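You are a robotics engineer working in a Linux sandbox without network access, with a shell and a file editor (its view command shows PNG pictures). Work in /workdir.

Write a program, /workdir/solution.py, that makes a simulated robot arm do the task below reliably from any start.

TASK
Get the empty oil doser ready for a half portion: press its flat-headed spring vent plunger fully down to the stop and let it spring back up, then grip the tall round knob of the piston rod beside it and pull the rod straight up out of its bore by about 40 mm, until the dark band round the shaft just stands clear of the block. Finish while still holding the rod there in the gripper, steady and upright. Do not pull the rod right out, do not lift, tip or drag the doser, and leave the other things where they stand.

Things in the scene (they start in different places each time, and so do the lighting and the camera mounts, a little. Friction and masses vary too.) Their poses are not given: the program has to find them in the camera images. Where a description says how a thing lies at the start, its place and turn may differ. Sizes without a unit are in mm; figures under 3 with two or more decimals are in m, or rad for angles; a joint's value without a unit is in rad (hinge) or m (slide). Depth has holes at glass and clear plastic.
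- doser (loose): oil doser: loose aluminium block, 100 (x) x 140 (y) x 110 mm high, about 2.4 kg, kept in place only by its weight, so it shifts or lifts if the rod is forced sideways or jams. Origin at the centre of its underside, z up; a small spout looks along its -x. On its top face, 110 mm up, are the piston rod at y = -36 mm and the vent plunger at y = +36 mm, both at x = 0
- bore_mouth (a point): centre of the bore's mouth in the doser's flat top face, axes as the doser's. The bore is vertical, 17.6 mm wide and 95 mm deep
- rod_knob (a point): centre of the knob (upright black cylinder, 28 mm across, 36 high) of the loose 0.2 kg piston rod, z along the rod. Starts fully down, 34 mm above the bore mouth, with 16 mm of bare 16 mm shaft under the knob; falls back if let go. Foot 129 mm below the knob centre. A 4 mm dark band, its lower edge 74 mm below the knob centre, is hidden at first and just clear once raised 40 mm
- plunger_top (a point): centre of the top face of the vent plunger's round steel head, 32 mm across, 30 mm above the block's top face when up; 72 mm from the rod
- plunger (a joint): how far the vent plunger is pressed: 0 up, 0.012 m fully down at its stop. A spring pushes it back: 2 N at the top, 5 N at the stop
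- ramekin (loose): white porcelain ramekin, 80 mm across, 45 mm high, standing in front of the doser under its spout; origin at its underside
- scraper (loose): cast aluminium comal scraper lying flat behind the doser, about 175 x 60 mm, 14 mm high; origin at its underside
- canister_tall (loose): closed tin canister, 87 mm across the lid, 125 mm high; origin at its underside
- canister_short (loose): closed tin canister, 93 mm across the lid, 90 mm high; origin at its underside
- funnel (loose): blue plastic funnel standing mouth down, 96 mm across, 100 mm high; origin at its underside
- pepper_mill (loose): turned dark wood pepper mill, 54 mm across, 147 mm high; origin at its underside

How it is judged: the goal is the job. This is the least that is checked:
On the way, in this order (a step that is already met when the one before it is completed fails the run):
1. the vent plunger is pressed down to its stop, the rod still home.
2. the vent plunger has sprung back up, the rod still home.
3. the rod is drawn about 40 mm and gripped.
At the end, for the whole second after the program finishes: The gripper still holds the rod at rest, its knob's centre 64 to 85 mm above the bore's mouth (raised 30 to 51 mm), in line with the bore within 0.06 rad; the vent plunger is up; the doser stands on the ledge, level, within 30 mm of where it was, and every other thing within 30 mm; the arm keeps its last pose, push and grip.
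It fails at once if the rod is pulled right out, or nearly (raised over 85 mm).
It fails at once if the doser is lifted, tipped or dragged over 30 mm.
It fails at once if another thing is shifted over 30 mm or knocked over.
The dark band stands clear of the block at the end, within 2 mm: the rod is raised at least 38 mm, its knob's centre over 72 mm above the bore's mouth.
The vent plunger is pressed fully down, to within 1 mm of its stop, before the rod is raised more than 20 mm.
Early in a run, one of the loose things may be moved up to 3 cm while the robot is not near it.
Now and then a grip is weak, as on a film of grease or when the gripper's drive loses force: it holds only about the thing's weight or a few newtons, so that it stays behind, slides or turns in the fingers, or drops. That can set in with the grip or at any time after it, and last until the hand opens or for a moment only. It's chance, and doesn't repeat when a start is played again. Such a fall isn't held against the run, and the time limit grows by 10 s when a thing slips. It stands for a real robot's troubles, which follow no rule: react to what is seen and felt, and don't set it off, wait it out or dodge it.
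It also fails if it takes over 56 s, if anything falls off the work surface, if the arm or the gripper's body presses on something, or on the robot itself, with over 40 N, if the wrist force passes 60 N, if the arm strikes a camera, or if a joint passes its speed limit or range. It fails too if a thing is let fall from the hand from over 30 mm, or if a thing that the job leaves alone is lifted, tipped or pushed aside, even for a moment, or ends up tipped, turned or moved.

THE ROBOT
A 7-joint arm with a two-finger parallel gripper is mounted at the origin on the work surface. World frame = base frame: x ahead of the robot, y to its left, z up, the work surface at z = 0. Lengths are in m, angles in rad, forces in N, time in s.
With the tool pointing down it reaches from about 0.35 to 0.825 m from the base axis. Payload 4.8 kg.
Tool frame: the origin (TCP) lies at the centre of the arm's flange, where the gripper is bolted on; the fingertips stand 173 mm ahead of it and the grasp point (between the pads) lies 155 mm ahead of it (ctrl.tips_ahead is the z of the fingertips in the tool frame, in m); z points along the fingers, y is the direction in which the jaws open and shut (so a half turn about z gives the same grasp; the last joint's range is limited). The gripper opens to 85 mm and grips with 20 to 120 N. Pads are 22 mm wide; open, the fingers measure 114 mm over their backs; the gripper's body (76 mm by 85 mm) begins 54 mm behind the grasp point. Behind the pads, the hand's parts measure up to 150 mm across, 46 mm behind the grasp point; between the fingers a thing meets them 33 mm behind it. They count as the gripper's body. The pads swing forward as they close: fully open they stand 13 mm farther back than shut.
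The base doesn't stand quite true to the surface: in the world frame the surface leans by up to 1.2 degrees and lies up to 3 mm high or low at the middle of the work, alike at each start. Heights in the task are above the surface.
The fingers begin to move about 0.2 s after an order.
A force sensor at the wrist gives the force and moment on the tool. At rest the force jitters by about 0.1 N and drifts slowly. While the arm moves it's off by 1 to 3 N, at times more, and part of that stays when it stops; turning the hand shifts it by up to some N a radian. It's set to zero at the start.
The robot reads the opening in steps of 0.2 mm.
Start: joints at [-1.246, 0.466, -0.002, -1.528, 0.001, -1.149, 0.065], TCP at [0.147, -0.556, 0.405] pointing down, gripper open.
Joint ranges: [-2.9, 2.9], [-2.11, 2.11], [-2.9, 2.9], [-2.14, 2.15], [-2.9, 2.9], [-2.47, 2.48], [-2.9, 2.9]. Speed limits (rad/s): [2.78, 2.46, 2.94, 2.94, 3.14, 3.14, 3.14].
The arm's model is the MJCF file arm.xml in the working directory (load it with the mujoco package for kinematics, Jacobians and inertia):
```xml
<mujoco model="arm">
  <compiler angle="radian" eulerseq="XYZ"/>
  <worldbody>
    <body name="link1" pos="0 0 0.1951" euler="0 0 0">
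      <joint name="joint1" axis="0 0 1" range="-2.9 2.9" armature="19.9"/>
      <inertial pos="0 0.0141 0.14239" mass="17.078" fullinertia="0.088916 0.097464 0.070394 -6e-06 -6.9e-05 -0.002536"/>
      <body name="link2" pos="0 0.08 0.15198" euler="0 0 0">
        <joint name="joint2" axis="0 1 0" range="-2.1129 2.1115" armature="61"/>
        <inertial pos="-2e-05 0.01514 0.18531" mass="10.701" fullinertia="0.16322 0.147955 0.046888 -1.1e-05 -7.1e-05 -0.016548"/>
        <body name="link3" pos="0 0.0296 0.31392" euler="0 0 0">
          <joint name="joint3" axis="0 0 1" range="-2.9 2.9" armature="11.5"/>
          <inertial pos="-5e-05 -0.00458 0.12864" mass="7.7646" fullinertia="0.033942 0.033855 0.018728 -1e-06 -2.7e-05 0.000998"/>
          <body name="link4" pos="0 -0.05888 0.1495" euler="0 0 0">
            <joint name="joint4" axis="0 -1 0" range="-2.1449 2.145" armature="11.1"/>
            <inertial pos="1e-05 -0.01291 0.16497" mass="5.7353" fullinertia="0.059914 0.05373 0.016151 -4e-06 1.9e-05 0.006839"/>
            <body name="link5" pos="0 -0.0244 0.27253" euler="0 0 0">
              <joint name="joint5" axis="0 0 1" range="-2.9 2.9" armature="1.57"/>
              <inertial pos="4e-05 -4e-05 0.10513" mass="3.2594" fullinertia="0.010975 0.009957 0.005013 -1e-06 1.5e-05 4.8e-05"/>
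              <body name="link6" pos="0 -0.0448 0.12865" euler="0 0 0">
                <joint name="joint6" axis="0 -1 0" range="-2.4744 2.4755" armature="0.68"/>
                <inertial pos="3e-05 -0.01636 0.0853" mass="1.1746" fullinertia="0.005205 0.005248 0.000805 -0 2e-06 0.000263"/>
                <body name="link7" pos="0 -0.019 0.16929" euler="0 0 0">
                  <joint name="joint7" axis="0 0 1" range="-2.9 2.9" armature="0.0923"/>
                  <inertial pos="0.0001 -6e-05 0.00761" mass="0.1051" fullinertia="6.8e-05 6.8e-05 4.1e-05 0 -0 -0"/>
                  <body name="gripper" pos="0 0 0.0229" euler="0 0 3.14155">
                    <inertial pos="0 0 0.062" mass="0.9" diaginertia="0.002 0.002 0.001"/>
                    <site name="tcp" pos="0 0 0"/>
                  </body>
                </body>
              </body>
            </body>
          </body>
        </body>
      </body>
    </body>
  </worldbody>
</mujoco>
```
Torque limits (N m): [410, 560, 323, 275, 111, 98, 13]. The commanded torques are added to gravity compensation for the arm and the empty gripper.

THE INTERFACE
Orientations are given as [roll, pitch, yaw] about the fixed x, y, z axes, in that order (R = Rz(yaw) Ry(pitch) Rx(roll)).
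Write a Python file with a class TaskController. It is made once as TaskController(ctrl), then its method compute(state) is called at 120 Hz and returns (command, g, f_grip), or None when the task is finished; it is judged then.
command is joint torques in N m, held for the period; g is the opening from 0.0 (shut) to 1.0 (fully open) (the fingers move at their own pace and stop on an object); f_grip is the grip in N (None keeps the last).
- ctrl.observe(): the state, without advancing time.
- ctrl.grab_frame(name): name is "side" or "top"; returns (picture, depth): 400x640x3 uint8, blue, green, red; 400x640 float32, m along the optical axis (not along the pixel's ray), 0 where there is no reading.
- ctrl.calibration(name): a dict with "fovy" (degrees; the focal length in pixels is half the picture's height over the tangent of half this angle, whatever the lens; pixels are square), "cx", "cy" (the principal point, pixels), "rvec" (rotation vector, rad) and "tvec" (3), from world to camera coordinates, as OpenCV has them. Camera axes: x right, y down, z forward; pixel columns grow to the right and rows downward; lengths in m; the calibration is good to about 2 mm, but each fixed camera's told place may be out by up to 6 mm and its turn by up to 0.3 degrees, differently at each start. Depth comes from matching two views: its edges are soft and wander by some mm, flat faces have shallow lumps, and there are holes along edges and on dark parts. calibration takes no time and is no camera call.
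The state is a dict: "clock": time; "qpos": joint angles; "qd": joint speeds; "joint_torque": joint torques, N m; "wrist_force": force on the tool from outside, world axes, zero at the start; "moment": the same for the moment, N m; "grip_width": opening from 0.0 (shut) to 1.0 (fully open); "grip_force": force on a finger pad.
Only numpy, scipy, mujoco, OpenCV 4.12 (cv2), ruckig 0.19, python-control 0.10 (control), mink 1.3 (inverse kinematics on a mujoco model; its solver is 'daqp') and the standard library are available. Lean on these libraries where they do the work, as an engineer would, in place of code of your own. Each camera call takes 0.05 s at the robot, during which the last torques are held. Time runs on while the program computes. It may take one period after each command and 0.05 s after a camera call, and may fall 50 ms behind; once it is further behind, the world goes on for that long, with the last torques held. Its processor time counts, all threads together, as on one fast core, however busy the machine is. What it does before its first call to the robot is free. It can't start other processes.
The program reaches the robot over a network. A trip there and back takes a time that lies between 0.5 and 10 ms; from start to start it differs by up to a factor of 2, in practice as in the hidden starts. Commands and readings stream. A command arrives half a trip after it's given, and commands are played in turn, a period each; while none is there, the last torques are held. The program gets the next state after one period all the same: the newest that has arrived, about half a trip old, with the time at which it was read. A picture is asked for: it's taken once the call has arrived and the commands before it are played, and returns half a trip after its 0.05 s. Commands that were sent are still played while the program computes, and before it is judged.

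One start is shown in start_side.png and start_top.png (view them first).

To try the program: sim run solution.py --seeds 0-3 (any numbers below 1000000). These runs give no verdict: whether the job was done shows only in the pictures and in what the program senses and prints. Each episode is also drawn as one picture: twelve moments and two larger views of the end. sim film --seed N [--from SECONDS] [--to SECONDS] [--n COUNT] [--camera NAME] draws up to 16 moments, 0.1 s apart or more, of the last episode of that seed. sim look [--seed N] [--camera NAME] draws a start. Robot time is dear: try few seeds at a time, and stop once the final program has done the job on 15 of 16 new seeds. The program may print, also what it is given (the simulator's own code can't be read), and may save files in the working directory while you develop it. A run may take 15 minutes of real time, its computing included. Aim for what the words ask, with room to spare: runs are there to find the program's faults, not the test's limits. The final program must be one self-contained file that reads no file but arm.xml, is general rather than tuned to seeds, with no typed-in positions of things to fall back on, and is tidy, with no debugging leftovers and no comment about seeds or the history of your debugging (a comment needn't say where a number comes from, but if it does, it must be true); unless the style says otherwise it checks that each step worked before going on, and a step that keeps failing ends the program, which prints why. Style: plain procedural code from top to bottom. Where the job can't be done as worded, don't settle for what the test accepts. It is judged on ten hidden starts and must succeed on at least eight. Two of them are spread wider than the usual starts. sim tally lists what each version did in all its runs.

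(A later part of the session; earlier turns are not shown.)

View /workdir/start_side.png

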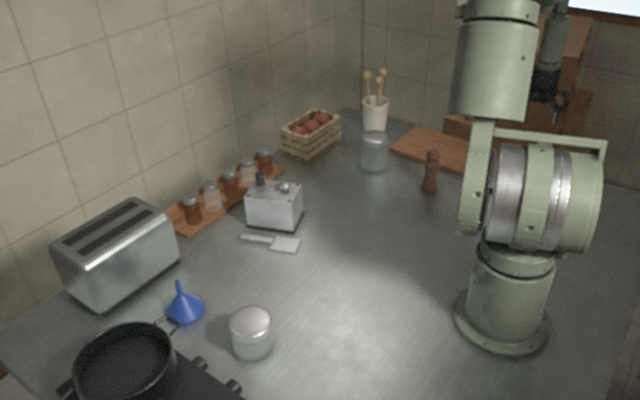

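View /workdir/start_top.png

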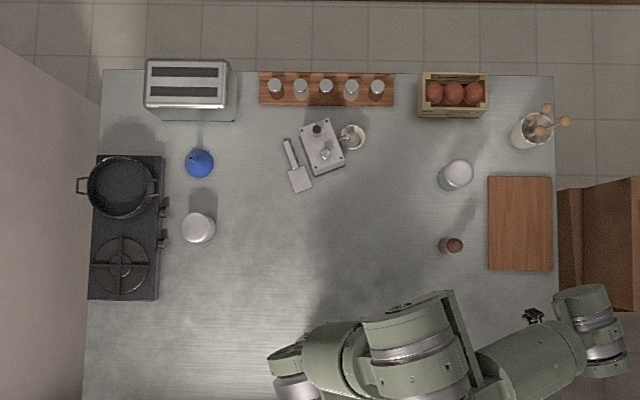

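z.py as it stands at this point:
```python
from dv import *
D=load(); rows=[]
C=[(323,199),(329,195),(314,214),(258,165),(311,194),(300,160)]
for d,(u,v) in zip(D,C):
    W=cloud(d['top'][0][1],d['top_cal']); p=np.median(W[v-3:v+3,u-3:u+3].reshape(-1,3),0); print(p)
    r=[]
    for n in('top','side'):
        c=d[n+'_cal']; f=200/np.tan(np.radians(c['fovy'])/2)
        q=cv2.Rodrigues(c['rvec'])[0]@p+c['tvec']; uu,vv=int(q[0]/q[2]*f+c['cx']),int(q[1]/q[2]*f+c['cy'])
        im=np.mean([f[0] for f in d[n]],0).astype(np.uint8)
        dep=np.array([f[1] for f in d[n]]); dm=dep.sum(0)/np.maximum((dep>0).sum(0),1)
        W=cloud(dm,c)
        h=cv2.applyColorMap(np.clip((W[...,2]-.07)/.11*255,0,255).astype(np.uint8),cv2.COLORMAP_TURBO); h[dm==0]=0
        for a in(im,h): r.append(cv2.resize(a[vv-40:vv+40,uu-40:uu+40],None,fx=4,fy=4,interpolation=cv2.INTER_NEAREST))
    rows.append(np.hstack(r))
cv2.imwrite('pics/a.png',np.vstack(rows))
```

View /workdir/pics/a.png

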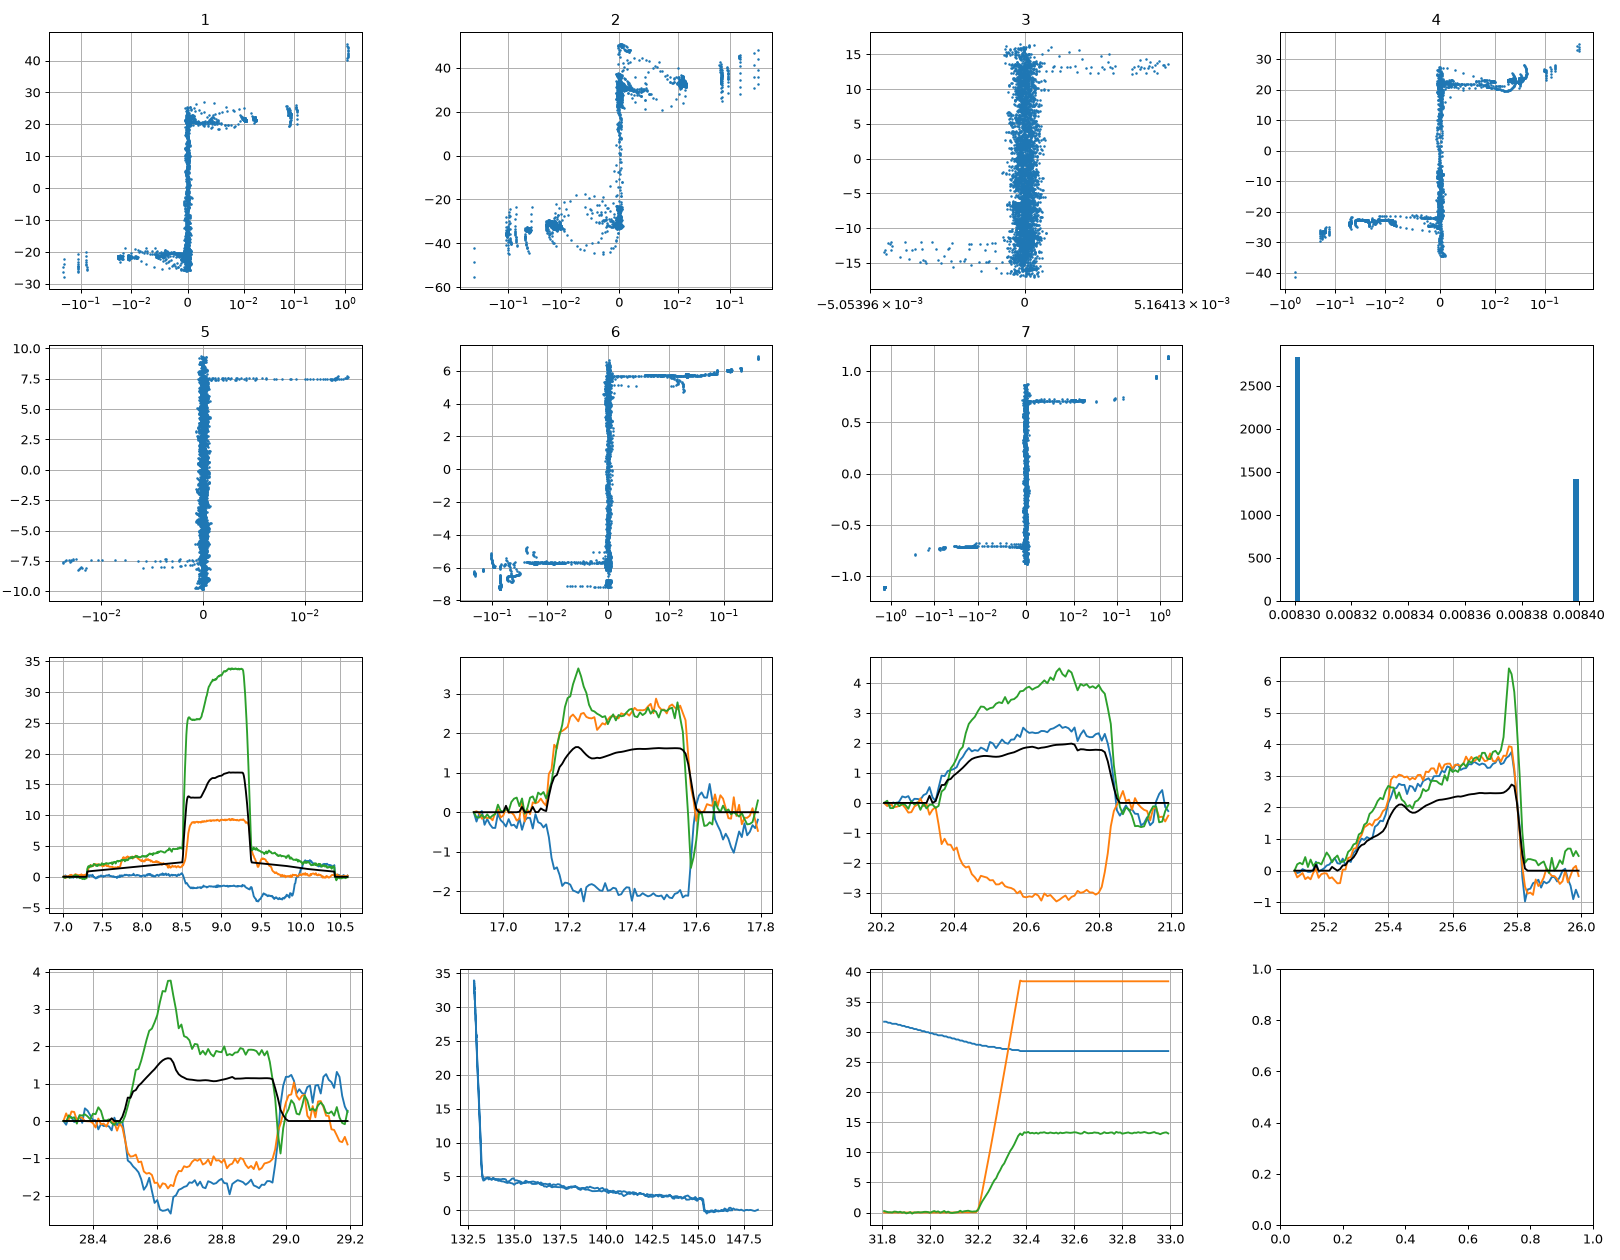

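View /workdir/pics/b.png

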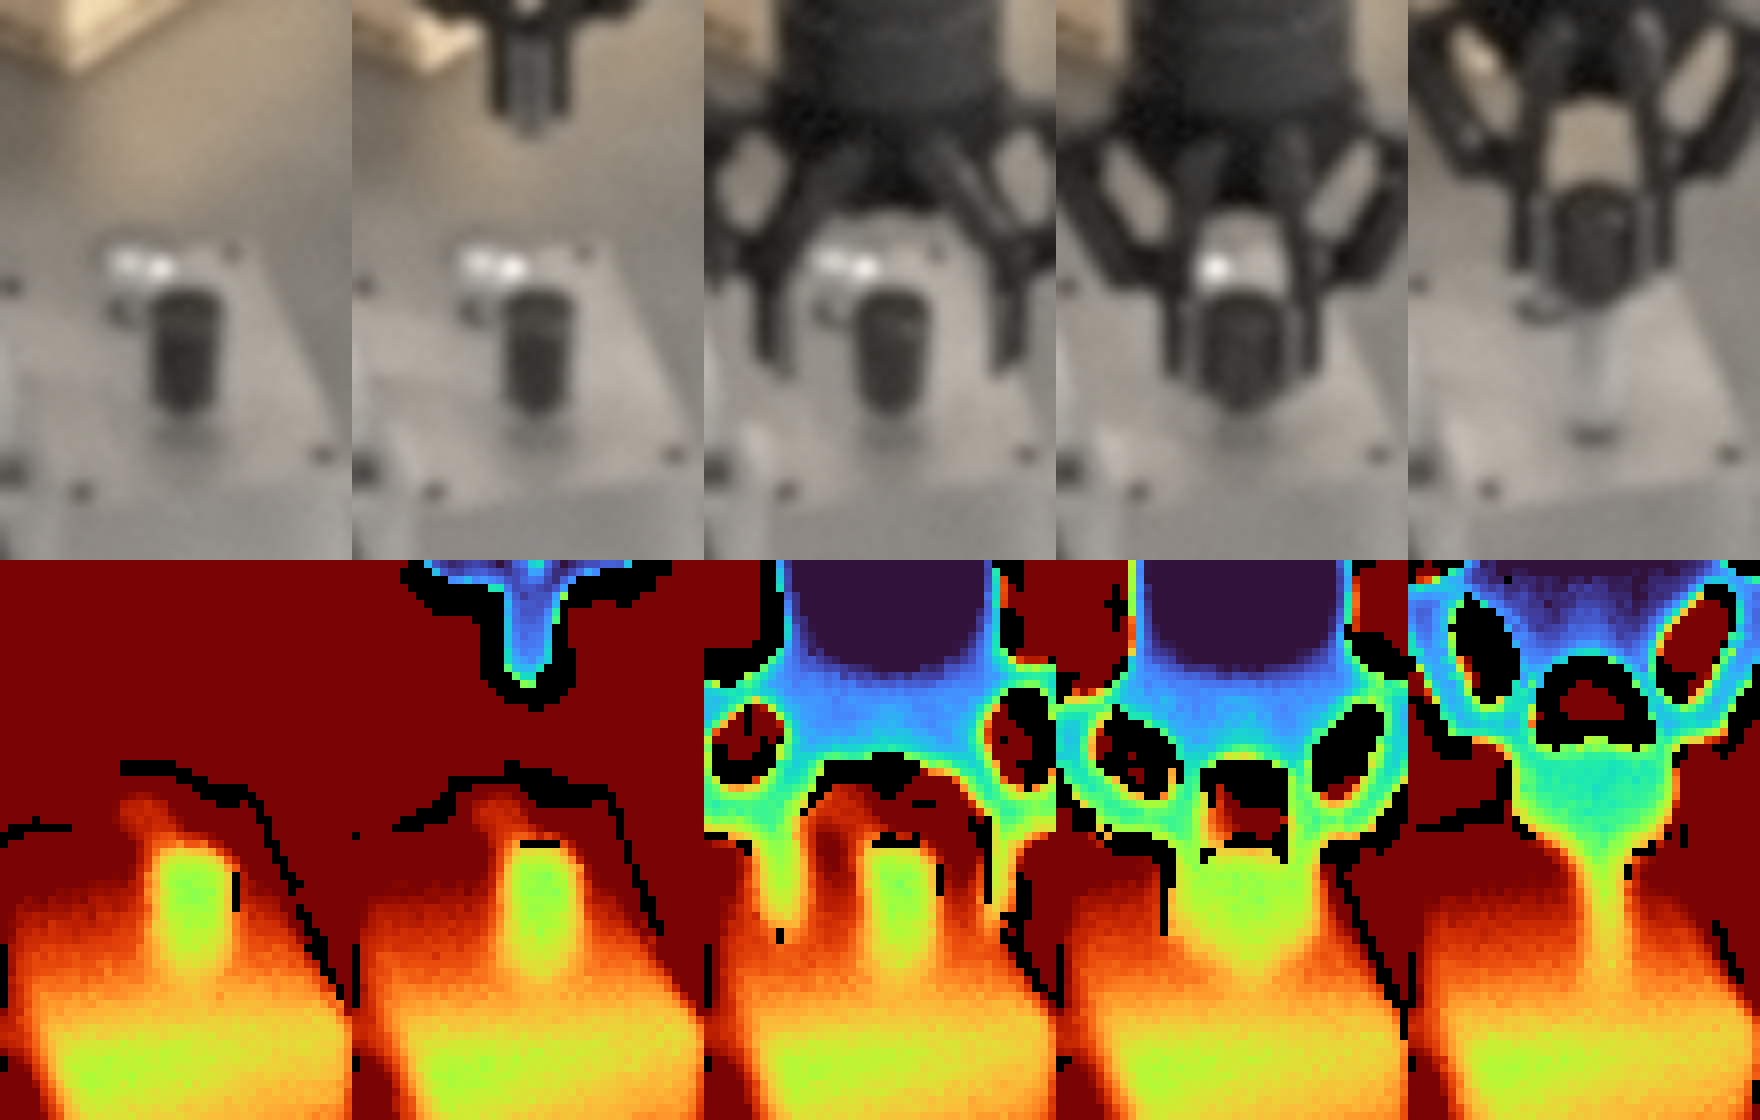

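```bash
cd /workdir; cat > dl.py <<'E'
import pickle,glob,numpy as np
np.set_printoptions(precision=3,suppress=True,linewidth=150)
L=pickle.load(open(sorted(glob.glob('data/exp_*.pkl'))[-1],'rb'))[0]
g=lambda k:np.array([l[k] for l in L]); t=g('t'); qd,tau=g('qd'),g('tau')
for i in range(22): print('%.4f'%t[i],tau[i,[1,3,5]],qd[i,[1,3,5]])
print(np.diff(t)[np.diff(t)>.0085],np.diff(t)[np.diff(t)<.008])
for j in (0,1,3,5,6):
    d=np.diff(qd[:,j])*120; n=np.arange(6,len(d)); s=np.sign(qd[:,j])
    n=n[(abs(qd[n,j])>.004)&(abs(qd[n+1,j])>.004)&(s[n]==s[n+1])&(s[n-2]==s[n])&(abs(qd[n-2,j])>.002)&(t[n+1]-t[n-5]<.06)]
    A=np.c_[np.array([tau[n-k,j] for k in range(5)]).T,s[n],qd[n,j]]
    c=np.linalg.lstsq(A,d[n],rcond=None)[0]; G=c[:5].sum(); print(j+1,c[:5]/G,'M',1/G,'Fc',-c[5]/G,'B',-c[6]/G)
E
python3 dl.py
```

```text
0.0000 [-659.401 -109.858    6.31 ] [-0.    -0.     0.002]
0.5167 [-712.002 -117.115    8.36 ] [-0.061 -0.063  0.008]
0.5250 [-779.951 -122.947    9.492] [-0.119 -0.129  0.055]
0.5333 [ 471.134 -146.523   10.926] [-0.174 -0.204  0.103]
0.5417 [ 487.237 -107.123   12.35 ] [-0.102 -0.292  0.157]
0.5500 [515.448  88.065   0.015] [-0.038 -0.338  0.229]
0.5583 [574.9    73.246   0.147] [ 0.018 -0.236  0.161]
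0.5667 [-454.916   87.827    0.564] [ 0.081 -0.154  0.083]
0.5750 [-311.288   82.879    0.787] [ 0.012 -0.074  0.017]
0.5833 [-58.351  84.501  -0.287] [-0.018 -0.01  -0.001]
0.5917 [-84.997 107.186  -1.972] [-0.008  0.017  0.001]
0.6000 [-67.623 116.387  -3.906] [-0.011  0.067 -0.   ]
0.6083 [-32.083 117.12   -6.397] [-0.019  0.14  -0.   ]
0.6167 [   0.986 -120.671    0.473] [-0.024  0.211 -0.002]
0.6250 [ -16.848 -103.94     4.401] [-0.019  0.103 -0.   ]
0.6333 [-11.847 -97.971   5.957] [-0.016  0.019  0.   ]
0.6417 [ -13.625 -102.447    7.58 ] [-0.013 -0.039  0.017]
0.6500 [  -8.814 -110.92     6.315] [-0.013 -0.095  0.038]
0.6583 [-26.543 123.695  -2.554] [-0.013 -0.152  0.059]
0.6667 [-23.662 109.584   1.045] [-0.014 -0.037 -0.   ]
0.6750 [-25.792   3.213   4.208] [-0.011  0.029  0.001]
0.6833 [-39.597 -35.698   2.499] [-0.006  0.     0.001]
[0.517 0.167 0.158 0.167 0.167] []
1 [ 1.073 -0.075 -0.15   0.079  0.073] M 21.71991035194656 Fc 21.355302320110976 B 19.570113684854256
2 [ 1.652 -0.712 -0.015 -0.127  0.201] M 64.30534280790522 Fc 32.120392379086 B 33.37943437502763
4 [ 1.037 -0.037  0.03  -0.113  0.082] M 11.8353507955518 Fc 22.486590560296378 B 27.332824455974052
6 [-2.407  4.346 -0.297  0.512 -1.155] M 1.7443354543390794 Fc 5.78161777083224 B 2.9982205723919133
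7 [ 1.283 -0.273 -0.    -0.127  0.118] M 0.09397725642778469 Fc 0.7133421896501897 B 0.2812005810027551
```

```bash
cd /workdir; cat > solution.py <<'E'
"""Vent the oil doser, then draw its piston rod about 40 mm and hold it there.

The cameras give the doser's place to within some millimetres; the rest is done by touch.
Every step is a generator that yields one command per period; do_job() is the whole sequence.
Poses are [x, y, z, yaw] of the shut fingertips, in a frame levelled to the work surface;
yaw is the direction in which the jaws open.
"""
from types import SimpleNamespace

import cv2
import mink
import mujoco
import numpy as np
import ruckig
from scipy.ndimage import gaussian_filter1d, map_coordinates
from scipy.spatial.transform import Rotation

DT = 1 / 120
UP = np.array([0.0, 0.0, 1.0])
ATTEMPTS = 3

# The doser. Heights are above the block's top face.
BLOCK_HALF_X, BLOCK_HALF_Y, BLOCK_HEIGHT = 0.050, 0.070, 0.110
KNOB_RADIUS, KNOB_HALF, KNOB_CENTRE, KNOB_TOP = 0.014, 0.018, 0.034, 0.052
PLUNGER_RADIUS, PLUNGER_TOP, PLUNGER_STROKE = 0.016, 0.030, 0.012
ROD_TO_PLUNGER = 0.072
BAND_CLEAR = 0.040

# Fingertip heights above the block's top face, and the rod's lift.
HOVER_HEIGHT, CROSSING_HEIGHT, FEEL_HEIGHT, GRIP_HEIGHT = 0.125, 0.072, 0.031, 0.018
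LIFT = BAND_CLEAR + 0.002

# The gripper.
FULL_OPENING, FEEL_OPENING, READY_OPENING, GRIP_OPENING = 0.085, 0.064, 0.038, 0.020
GRIP_FORCE = 50.0

# The joint servo. Friction (N m, N m s) is estimated from logged motion.
BANDWIDTH = np.array([24.0, 24.0, 24.0, 28.0, 36.0, 40.0, 36.0])
DRY_FRICTION = np.array([21.0, 30.5, 13.0, 22.0, 7.5, 5.7, 0.7])
VISCOUS_FRICTION = np.array([20.0, 30.0, 12.0, 25.0, 4.0, 3.0, 0.28])
CLOSE_ENOUGH = np.array([1.5, 1.5, 2.5, 2.0, 8.0, 3.0, 20.0]) * 1e-4

# The height map in which the doser is sought.
MAP_LOW, MAP_HIGH, CELL = np.array([0.22, -0.50]), np.array([0.92, 0.50]), 0.005
TEMPLATE_CELLS, MAP_FLOOR = 20, -0.04


class StepFailed(Exception):
    """A step's check did not pass; the message says why."""


def heading(angle):
    return np.array([np.cos(angle), np.sin(angle)])


def nearest_half_turn(angle, reference):
    return reference + (angle - reference + np.pi / 2) % np.pi - np.pi / 2


# ------------------------------------------------------------------ arm

def make_robot(ctrl):
    model = mujoco.MjModel.from_xml_path("arm.xml")
    model.opt.gravity[:] = 0
    return SimpleNamespace(
        ctrl=ctrl, model=model, data=mujoco.MjData(model), level=np.eye(3),
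        ik=mink.Configuration(model),
        tool_task=mink.FrameTask("tcp", "site", position_cost=1.0, orientation_cost=0.3),
        posture_task=mink.PostureTask(model, cost=np.array([0, 0, 0.02, 0, 0, 0, 0])),
        planner=ruckig.Ruckig(6, DT), plan=ruckig.InputParameter(6), sample=ruckig.OutputParameter(6),
        speed=np.zeros(7), trim=np.zeros(7), opening=FULL_OPENING)


def sense(robot, state):
    robot.state = state
    robot.data.qpos[:], robot.data.qvel[:] = state["qpos"], state["qd"]
    mujoco.mj_forward(robot.model, robot.data)
    robot.axes = robot.level.T @ robot.data.site_xmat[0].reshape(3, 3)
    robot.tips = robot.level.T @ robot.data.site_xpos[0] + robot.ctrl.tips_ahead * robot.axes[:, 2]
    robot.force = robot.level.T @ state["wrist_force"]
    robot.pad_force = state["grip_force"]
    robot.width = state["grip_width"] * FULL_OPENING


TOOL_DOWN = np.array([[0.0, 1.0, 0.0], [1.0, 0.0, 0.0], [0.0, 0.0, -1.0]])


def start_servo(robot, level):
    """Adopt the levelled frame and take the present pose as the set pose (x, y, z, yaw, pitch, roll)."""
    robot.level = level
    sense(robot, robot.ctrl.observe())
    robot.ik.update(robot.state["qpos"])
    robot.posture_task.set_target(robot.state["qpos"])
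    robot.pose = np.r_[robot.tips, Rotation.from_matrix(robot.axes @ TOOL_DOWN).as_euler("ZYX")]
    robot.plan.current_position = robot.pose


def servo(robot):
    """One period of tracking the set pose: inverse kinematics, computed torque, friction compensation."""
    axes = robot.level @ Rotation.from_euler("ZYX", robot.pose[3:]).as_matrix() @ TOOL_DOWN
    flange = robot.level @ robot.pose[:3] - robot.ctrl.tips_ahead * axes[:, 2]
    robot.tool_task.set_target(mink.SE3.from_rotation_and_translation(mink.SO3.from_matrix(axes), flange))
    error = robot.ik.q - robot.state["qpos"]
    speed = mink.solve_ik(robot.ik, [robot.tool_task, robot.posture_task], DT, "daqp", damping=1e-7)
    robot.ik.integrate_inplace(speed, DT)

    accel = (speed - robot.speed) / DT + BANDWIDTH**2 * error + 1.4 * BANDWIDTH * (robot.speed - robot.state["qd"])
    robot.speed = speed
    torque = np.zeros(7)
    mujoco.mj_mulM(robot.model, robot.data, torque, accel)

    excess = error - np.clip(error, -CLOSE_ENOUGH, CLOSE_ENOUGH)
    push = np.clip((speed + 8.0 * excess) / 0.001, -1, 1)
    stuck = abs(robot.state["qd"]) < 0.002
    robot.trim = np.clip(0.995 * robot.trim + np.where(push != 0, 1500 * error * DT, 0), -0.3, 0.3)
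    friction = DRY_FRICTION * (push * np.where(stuck, 1.15, 0.95) + robot.trim) + VISCOUS_FRICTION * speed
    yield torque + friction + robot.data.qfrc_bias, robot.opening / FULL_OPENING, GRIP_FORCE


def hold(robot, seconds):
    for _ in range(round(seconds / DT)):
        yield from servo(robot)


def move(robot, xy, z, yaw, speed, until=lambda: False):
    """Go straight to a pose, or brake as soon as until() is true. Returns the fingertips' place then, else None."""
    plan = robot.plan
    plan.control_interface = ruckig.ControlInterface.Position
    plan.synchronization = ruckig.Synchronization.Phase
    plan.target_position = [*xy, z, yaw, 0, 0]
    plan.max_velocity = [speed] * 3 + [1.6] * 3
    plan.max_acceleration = [0.7] * 3 + [4.0] * 3
    plan.max_jerk = [10.0] * 3 + [30.0] * 3
    stopped_at, result = None, ruckig.Result.Working
    while result == ruckig.Result.Working:
        if stopped_at is None and until():
            stopped_at = robot.tips
            plan.control_interface = ruckig.ControlInterface.Velocity
            plan.synchronization = ruckig.Synchronization.No
            plan.max_jerk = [40.0] * 6
        result = robot.planner.update(plan, robot.sample)
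        robot.sample.pass_to_input(plan)
        robot.pose = np.array(robot.sample.new_position)
        yield from servo(robot)
    return stopped_at


def move_to_height(robot, z, speed, until=lambda: False):
    return (yield from move(robot, robot.pose[:2], z, robot.pose[3], speed, until))


def tare(robot):
    """Stand still and return the mean wrist force, whose zero shifts whenever the hand moves."""
    yield from hold(robot, 0.1)
    readings = []
    for _ in range(12):
        yield from servo(robot)
        readings.append(robot.force)
    return np.mean(readings, axis=0)


def lower_freely(robot, z, speed):
    """Go down through what should be free space."""
    zero = yield from tare(robot)
    hit = yield from move_to_height(robot, z, speed, lambda: robot.force[2] - zero[2] > 5 or robot.pad_force > 1)
    if hit is not None:
        raise StepFailed("the fingers met something on the way down")


def set_opening(robot, opening):
    robot.opening = opening
    for _ in range(round(1.5 / DT)):
        if abs(robot.width - opening) < 0.001:
            return
        yield from servo(robot)
    raise StepFailed(f"the fingers stopped at {robot.width * 1000:.0f} mm instead of {opening * 1000:.0f} mm")


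# ------------------------------------------------------------------ cameras

def take_view(ctrl, name, level, count):
    """Average some frames of one camera. The arm must be at rest."""
    frames = [ctrl.grab_frame(name) for _ in range(count)]
    calibration = ctrl.calibration(name)
    turn = Rotation.from_rotvec(calibration["rvec"]).as_matrix() @ level
    depths = np.array([depth for _, depth in frames])
    return SimpleNamespace(
        turn=turn, eye=-turn.T @ calibration["tvec"],
        focal=depths.shape[1] / 2 / np.tan(np.radians(calibration["fovy"]) / 2),
        centre=np.array([calibration["cx"], calibration["cy"]]),
        grey=np.mean([cv2.cvtColor(picture, cv2.COLOR_BGR2GRAY) for picture, _ in frames], axis=0, dtype=np.float32),
        depth=depths.sum(axis=0) / np.maximum((depths > 0).sum(axis=0, dtype=np.float32), 1))


def rays(view, pixels):
    return np.c_[(pixels - view.centre) / view.focal, np.ones(len(pixels))] @ view.turn


def project(view, points):
    local = (points - view.eye) @ view.turn.T
    return view.focal * local[..., :2] / local[..., 2:] + view.centre


def work_points(view):
    rows, cols = np.nonzero(view.depth)
    points = view.eye + rays(view, np.c_[cols, rows]) * view.depth[rows, cols, None]
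    return points[((points[:, :2] > MAP_LOW) & (points[:, :2] < MAP_HIGH)).all(axis=1)]


def fit_surface(points):
    """The work surface as (a, b, c) in z = a x + b y + c."""
    points = points[abs(points[:, 2]) < 0.03][::5]
    design = np.c_[points[:, :2], np.ones(len(points))]
    keep = np.ones(len(points), bool)
    for tolerance in (0.010, 0.006, 0.004, 0.004):
        plane = np.linalg.lstsq(design[keep], points[keep, 2], rcond=None)[0]
        keep = abs(design @ plane - points[:, 2]) < tolerance
    return plane


def measure_level(ctrl):
    """The rotation from the frame levelled to the work surface to the base frame."""
    planes = [fit_surface(work_points(take_view(ctrl, name, np.eye(3), 1))) for name in ("top", "side")]
    slope_x, slope_y, _ = np.mean(planes, axis=0)
    return Rotation.from_rotvec([slope_y, -slope_x, 0]).as_matrix()


def doser_template(angle):
    """Height map of the doser about its top face, with the plunger lying in direction angle from the rod."""
    span = slice(-TEMPLATE_CELLS, TEMPLATE_CELLS + 1)
    grid = np.stack(np.mgrid[span, span], axis=-1) * CELL
    along, across = grid @ heading(angle), grid @ heading(angle + np.pi / 2)
    height = np.where((abs(across) < BLOCK_HALF_X) & (abs(along) < BLOCK_HALF_Y), 0.0, MAP_FLOOR)
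    height[np.hypot(along + ROD_TO_PLUNGER / 2, across) < KNOB_RADIUS] = KNOB_TOP
    height[np.hypot(along - ROD_TO_PLUNGER / 2, across) < PLUNGER_RADIUS] = PLUNGER_TOP
    return cv2.GaussianBlur(height.astype(np.float32), (0, 0), 0.8)


TEMPLATES = [(angle, doser_template(angle)) for angle in np.radians(np.arange(0, 360, 6))]


def match_doser(robot, view):
    """Match the doser's shape to the depth. Returns its centre, its angle, the height of its top and the misfit."""
    points = work_points(view)
    plane = fit_surface(points)
    height = points[:, 2] - points[:, :2] @ plane[:2] - plane[2] - BLOCK_HEIGHT
    relief = np.full(np.ceil((MAP_HIGH - MAP_LOW) / CELL).astype(int) + 1, MAP_FLOOR, np.float32)
    cells = np.rint((points[:, :2] - MAP_LOW) / CELL).astype(int)
    np.maximum.at(relief, tuple(cells.T), np.minimum(height, 0.06).astype(np.float32))
    matches = []
    for angle, template in TEMPLATES:
        squares, _, place, _ = cv2.minMaxLoc(cv2.matchTemplate(relief, template, cv2.TM_SQDIFF))
        matches.append((np.sqrt(squares / template.size), angle, place))
        yield from servo(robot)
    misfit, angle, place = min(matches)
    centre = MAP_LOW + (np.array(place[::-1]) + TEMPLATE_CELLS) * CELL
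    return centre, angle, centre @ plane[:2] + plane[2] + BLOCK_HEIGHT, misfit


def find_knob(view, guess):
    """Slide the knob's outline over the picture round guess. Returns its centre and how much darker it is."""
    zoom, half, reach = 4, 14, 6
    ring = KNOB_RADIUS * np.c_[heading(np.linspace(0, 2 * np.pi, 24)).T, np.zeros(24)]
    pixel = project(view, guess)
    outline = project(view, guess + np.vstack([ring + KNOB_HALF * UP, ring - KNOB_HALF * UP])) - pixel + half
    shape = np.zeros((2 * half * zoom + 1,) * 2, np.float32)
    cv2.fillConvexPoly(shape, cv2.convexHull(np.rint(outline * zoom * 16).astype(np.int32)), 1, shift=4)
    kernel = cv2.GaussianBlur(shape, (0, 0), 2.0 * zoom) - cv2.GaussianBlur(shape, (0, 0), 0.6 * zoom)
    size = 2 * (half + reach) * zoom + 1
    patch = cv2.warpAffine(np.log(view.grey + 10), np.c_[np.eye(2) / zoom, pixel - half - reach], (size, size),
                           flags=cv2.INTER_CUBIC | cv2.WARP_INVERSE_MAP)
    _, contrast, _, place = cv2.minMaxLoc(cv2.matchTemplate(patch, 2 * kernel / abs(kernel).sum(), cv2.TM_CCORR))
    ray = rays(view, pixel[None] + np.array(place) / zoom - reach)[0]
    return view.eye + ray * (guess[2] - view.eye[2]) / ray[2], contrast


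def knob_rise(view, home):
    """How far the knob stands above home, from the upper and lower edge it shows between the fingers."""
    step = 0.00025
    sight = home - view.eye
    sideways = np.cross(UP, sight) / np.linalg.norm(sight[:2])
    heights = np.arange(-0.05, 0.10, step)
    strip = home + heights[:, None, None] * UP + np.linspace(-0.004, 0.004, 5)[:, None] * sideways
    pixels = project(view, strip)
    profile = map_coordinates(view.grey, [pixels[..., 1], pixels[..., 0]], order=1).mean(axis=1)
    slope = gaussian_filter1d(profile, 0.002 / step, order=1)
    half_outline = KNOB_HALF + KNOB_RADIUS * abs(sight[2]) / np.linalg.norm(sight[:2])
    rises = np.arange(-0.008, 0.056, step)
    edges = np.interp(rises + half_outline, heights, slope) - np.interp(rises - half_outline, heights, slope)
    return rises[np.argmax(edges)]


# ------------------------------------------------------------------ steps

def locate_doser(robot):
    """Find the knob and the plunger from both cameras, with the arm out of the way."""
    yield from hold(robot, 0.1)
    top, side = (take_view(robot.ctrl, name, robot.level, 2) for name in ("top", "side"))
    centre, angle, top_z, misfit = yield from match_doser(robot, top)
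    if misfit > 0.012:
        raise StepFailed("nothing in the top view has the doser's shape")
    from_top, contrast = find_knob(top, np.r_[centre - ROD_TO_PLUNGER / 2 * heading(angle), top_z + KNOB_CENTRE])
    if contrast < 0.2:
        raise StepFailed("no dark knob shows on the doser")
    side_z = np.r_[centre, 1] @ fit_surface(work_points(side)) + BLOCK_HEIGHT
    from_side, contrast = find_knob(side, np.r_[from_top[:2], side_z + KNOB_CENTRE])
    if contrast < 0.1:
        raise StepFailed("the side view does not show the knob")
    knob = (from_top[:2] + from_side[:2]) / 2
    sight = knob - side.eye[:2]
    # The jaws grip across the side camera's line of sight, so that it sees the knob between them.
    feel_yaw = nearest_half_turn(np.arctan2(sight[1], sight[0]), -np.pi / 2)
    return SimpleNamespace(knob=knob, plunger=knob + ROD_TO_PLUNGER * heading(angle), top=(top_z + side_z) / 2,
                           seen_knob=from_side, feel_yaw=feel_yaw, grip_yaw=feel_yaw - np.pi / 2)


def approach_doser(robot, doser):
    """Hover over the knob and make sure that the doser is still where it was seen."""
    robot.opening = 0.0
    yield from move(robot, doser.knob, doser.top + HOVER_HEIGHT, doser.feel_yaw, 0.45)
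    yield from hold(robot, 0.15)
    seen, contrast = find_knob(take_view(robot.ctrl, "side", robot.level, 2), doser.seen_knob)
    if contrast < 0.1 or np.linalg.norm(seen - doser.seen_knob) > 0.004:
        raise StepFailed("the doser has moved since it was seen")


def vent(robot, doser):
    """Press the plunger to its stop with the shut fingertips and feel it follow them back up."""
    yield from set_opening(robot, 0.0)
    yield from move(robot, doser.plunger, doser.top + CROSSING_HEIGHT + 0.01, doser.feel_yaw, 0.15)
    yield from lower_freely(robot, doser.top + PLUNGER_TOP + 0.016, 0.06)
    zero = yield from tare(robot)

    def pressing(newtons):
        return lambda: robot.force[2] - zero[2] > newtons

    touch = yield from move_to_height(robot, doser.top + PLUNGER_TOP - 0.016, 0.015, lambda: robot.pad_force > 0.5)
    if touch is None:
        raise StepFailed("the fingertips did not meet the plunger")
    yield from move_to_height(robot, touch[2] - PLUNGER_STROKE + 0.0015, 0.015, pressing(9))
    stop = yield from move_to_height(robot, touch[2] - PLUNGER_STROKE - 0.003, 0.003, pressing(9))
    if stop is None or abs(touch[2] - stop[2] - PLUNGER_STROKE) > 0.001:
        raise StepFailed("the plunger did not come to a stop after its full stroke")
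    yield from hold(robot, 0.3)
    parted = yield from move_to_height(robot, touch[2] + 0.004, 0.015, lambda: robot.pad_force < 0.2)
    if parted is None or parted[2] < touch[2] - 0.001:
        raise StepFailed("the plunger did not spring back up")
    doser.top = stop[2] + PLUNGER_STROKE - PLUNGER_TOP
    print(f"plunger pressed {(touch[2] - stop[2]) * 1000:.1f} mm, sprang back {(parted[2] - stop[2]) * 1000:.1f} mm")


def feel_knob(robot, doser, yaw):
    """Touch the knob lightly with one pad, then the other, and centre doser.knob between the two places."""
    z, jaw = doser.top + FEEL_HEIGHT, heading(yaw)
    free_travel = FEEL_OPENING - 2 * KNOB_RADIUS
    yield from move(robot, doser.knob, z, yaw, 0.05)

    def touching():
        return robot.pad_force > 0.6

    touches, start = [], doser.knob + 0.004 * jaw
    for direction in (jaw, -jaw):
        touch = yield from move(robot, start, z, yaw, 0.05, touching)
        if touch is None:
            touch = yield from move(robot, start + 0.032 * direction, z, yaw, 0.010, touching)
        if touch is None:
            raise StepFailed("the pads did not meet the knob")
        touches.append(touch[:2] @ jaw)
        yield from move(robot, robot.pose[:2] - 0.006 * direction, z, yaw, 0.06)
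        start = touch[:2] - (free_travel - 0.002) * direction
    if not -0.002 < touches[0] - touches[1] - free_travel < 0.008:
        raise StepFailed("what the pads touched is not as wide as the knob")
    doser.knob = doser.knob + (np.mean(touches) - doser.knob @ jaw) * jaw
    yield from move(robot, doser.knob, z, yaw, 0.06)


def centre_on_knob(robot, doser):
    """Find the rod's axis by touch in two directions, so that the grip will not push the doser."""
    yield from move_to_height(robot, doser.top + CROSSING_HEIGHT, 0.12)
    robot.opening = FEEL_OPENING
    yield from move(robot, doser.knob, doser.top + CROSSING_HEIGHT, doser.feel_yaw, 0.15)
    yield from set_opening(robot, FEEL_OPENING)
    yield from lower_freely(robot, doser.top + FEEL_HEIGHT, 0.05)
    yield from feel_knob(robot, doser, doser.feel_yaw)
    yield from feel_knob(robot, doser, doser.grip_yaw)


def grip_is_firm(robot):
    return abs(robot.width - 2 * KNOB_RADIUS) < 0.004 and robot.pad_force > GRIP_FORCE / 2


def draw_rod(robot, doser):
    """Grip the knob, lift it, and see that the rod has come along and stays."""
    yield from set_opening(robot, READY_OPENING)
    yield from lower_freely(robot, doser.top + GRIP_HEIGHT, 0.05)
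    zero = yield from tare(robot)
    for opening in np.arange(READY_OPENING - 0.004, GRIP_OPENING, -0.015 * DT):
        robot.opening = opening
        yield from servo(robot)
    yield from hold(robot, 0.2)
    if not grip_is_firm(robot):
        raise StepFailed("the grip on the knob is not firm")
    home = knob_rise(take_view(robot.ctrl, "side", robot.level, 3), doser.seen_knob)

    def jammed():
        load = robot.force - zero
        return load[2] < -10 or np.linalg.norm(load[:2]) > 6

    stopped = yield from move_to_height(robot, doser.top + GRIP_HEIGHT + LIFT, 0.03,
                                        lambda: jammed() or not grip_is_firm(robot))
    if stopped is not None:
        raise StepFailed("the rod jammed" if grip_is_firm(robot) else "the grip gave way during the lift")
    rises = []
    for pause in (0.2, 0.7):
        yield from hold(robot, pause)
        rises.append(knob_rise(take_view(robot.ctrl, "side", robot.level, 3), doser.seen_knob) - home)
        yield from hold(robot, 0.05)
        if not grip_is_firm(robot):
            raise StepFailed("the grip gave way after the lift")
        if rises[-1] < max(BAND_CLEAR, rises[0] - 0.001):
            raise StepFailed(f"the knob slipped in the fingers; the rod is up {rises[-1] * 1000:.1f} mm")
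    print(f"rod drawn {rises[-1] * 1000:.1f} mm and held")


def put_rod_back(robot, doser):
    """Lower the rod until it is home, if it is still between the fingers, and let go."""
    if robot.width > GRIP_OPENING + 0.003:
        zero = yield from tare(robot)
        yield from move_to_height(robot, doser.top + GRIP_HEIGHT, 0.025, lambda: robot.force[2] - zero[2] > 4)
    yield from set_opening(robot, READY_OPENING)


def withdraw(robot, parking):
    """Rise clear of the doser and go back to where the arm hides it from neither camera."""
    yield from move_to_height(robot, max(robot.pose[2], parking[2]), 0.15)
    yield from move(robot, parking[:2], parking[2], parking[3], 0.45)


def do_job(robot):
    start_servo(robot, measure_level(robot.ctrl))
    parking = robot.pose

    vented = False
    for _ in range(ATTEMPTS + 1):
        try:
            doser = yield from locate_doser(robot)
            yield from approach_doser(robot, doser)
            if not vented:
                yield from vent(robot, doser)
                vented, top = True, doser.top
            doser.top = top
            yield from centre_on_knob(robot, doser)
            break
        except StepFailed as failure:
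            print(f"{robot.state['clock']:.1f} s: {failure}")
            yield from withdraw(robot, parking)
    else:
        print("giving up: could not " + ("centre on the knob" if vented else "vent the doser"))
        return

    for _ in range(ATTEMPTS + 1):
        try:
            yield from draw_rod(robot, doser)
            return
        except StepFailed as failure:
            print(f"{robot.state['clock']:.1f} s: {failure}")
            yield from put_rod_back(robot, doser)
    print("giving up: could not draw the rod and hold it")


class TaskController:
    def __init__(self, ctrl):
        cv2.setNumThreads(1)
        self.robot = make_robot(ctrl)
        self.job = do_job(self.robot)

    def compute(self, state):
        sense(self.robot, state)
        try:
            return next(self.job, None)
        except StepFailed as failure:
            print(f"giving up: {failure}")
            return None
E
cat > offl.py <<'E'
import numpy as np, mujoco, solution as S, sys, time
from types import SimpleNamespace as N
def run(fs,delay,plot=False):
    m=mujoco.MjModel.from_xml_path('arm.xml'); m.opt.gravity[:]=0; d=mujoco.MjData(m)
    q=np.array([-1.246,0.466,-0.002,-1.528,0.001,-1.149,0.065]); v=np.zeros(7); rng=np.random.default_rng(0)
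    Fc=np.array([21.0,30.5,13.0,22.0,7.5,5.7,0.71])*fs; B=S.VISCOUS_FRICTION*fs
    st=lambda:dict(qpos=q+rng.normal(0,8e-6,7),qd=v+rng.normal(0,7e-4,7),wrist_force=np.zeros(3),grip_force=0,grip_width=1,clock=0)
    r=S.make_robot(N(tips_ahead=.1734,observe=st)); S.start_servo(r,S.Rotation.from_rotvec([-.008,.008,0]).as_matrix())
    tag=['']
    def job():
        c=np.array([.55,.05]); tag[0]='transit'
        yield from S.move(r,c,.235,-.9,.45); yield from S.hold(r,.3); tag[0]='fast'
        yield from S.move(r,c,.15,-.9,.1); yield from S.hold(r,.3); tag[0]='press'
        yield from S.move(r,c,.14,-.9,.015);yield from S.move(r,c,.137,-.9,.003); yield from S.hold(r,.3)
        yield from S.move(r,c,.15,-.9,.015); tag[0]='probe'
        j=S.heading(-.9)
        yield from S.move(r,c+.012*j,.15,-.9,.01);yield from S.move(r,c-.012*j,.15,-.9,.05);yield from S.move(r,c-.017*j,.15,-.9,.01);yield from S.move(r,c,.15,-.9,.05)
        yield from S.move(r,c,.13,-.9,.05); yield from S.hold(r,.3); tag[0]='rest'; yield from S.hold(r,1); tag[0]='lift'
        yield from S.move(r,c,.172,-.9,.03); yield from S.hold(r,.2); tag[0]='end'; yield from S.hold(r,1)
    J=job(); buf=[np.zeros(7)]*delay; E={}; M=np.zeros((7,7)); log=[]; cpu=0
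    while True:
        t0=time.process_time(); S.sense(r,st()); prev=r.pose[:3]; c=next(J,None); cpu+=time.process_time()-t0
        if c is None: break
        E.setdefault(tag[0],[]).append((np.linalg.norm(r.tips-prev),abs(v).max())); log.append(np.r_[(r.tips-prev)*1e3,c[0]/Fc])
        d.qpos[:]=q; d.qvel[:]=v; mujoco.mj_forward(m,d); mujoco.mj_fullM(m,d,M)
        for k in range(4):
            buf.append(c[0]); tau=buf.pop(0)-d.qfrc_bias-B*v; h=S.DT/4
            lim=Fc*(1+.25*np.exp(-(v/.002)**2))*h; Mi=np.linalg.inv(M); v=v+Mi@tau*h; p=np.zeros(7)
            for it in range(3):
                for i in range(7):
                    n=min(max(p[i]-v[i]/Mi[i,i],-lim[i]),lim[i]); v=v+Mi[:,i]*(n-p[i]); p[i]=n
            q=q+v*h
    print(fs,delay,' '.join('%s %.2f'%(k,1e3*np.max(np.array(e)[:,0])) for k,e in E.items()),'vrest %.4f %.4f'%(np.array(E['rest'])[:,1].max(),np.array(E['end'])[:,1].max()),'cpu %.2fms'%(cpu/len(log)*1e3))
    return np.array(log)
if __name__=='__main__':
    import matplotlib; matplotlib.use('Agg'); import matplotlib.pyplot as P
    fig,a=P.subplots(6,1,figsize=(16,13)); i=0
    for fs in(.8,1,1.25):
        for dl in(0,5):
            L=run(fs,dl); a[i].plot(L[:,:3]); a[i].set_ylim(-1.5,1.5); a[i].grid(); i+=1
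    P.tight_layout();P.savefig('pics/a.png',dpi=80)
E
python3 offl.py
```

View /workdir/pics/a.png

```text
0.8 0 transit 0.49 fast 0.43 press 0.34 probe 0.35 rest 0.19 lift 0.52 end 0.27 vrest 0.0000 0.0000 cpu 0.32ms
0.8 5 transit 0.91 fast 0.58 press 0.68 probe 0.69 rest 0.21 lift 0.79 end 0.39 vrest 0.0000 0.0000 cpu 0.35ms
1 0 transit 0.17 fast 0.20 press 0.22 probe 0.18 rest 0.18 lift 0.18 end 0.17 vrest 0.0000 0.0000 cpu 0.40ms
1 5 transit 0.44 fast 0.31 press 0.21 probe 0.37 rest 0.16 lift 0.35 end 0.23 vrest 0.0000 0.0000 cpu 0.37ms
1.25 0 transit 0.38 fast 0.63 press 0.66 probe 0.58 rest 0.29 lift 0.72 end 0.16 vrest 0.0000 0.0009 cpu 0.35ms
1.25 5 transit 0.49 fast 0.71 press 0.73 probe 0.76 rest 0.33 lift 0.65 end 0.09 vrest 0.0000 0.0058 cpu 0.35ms
```

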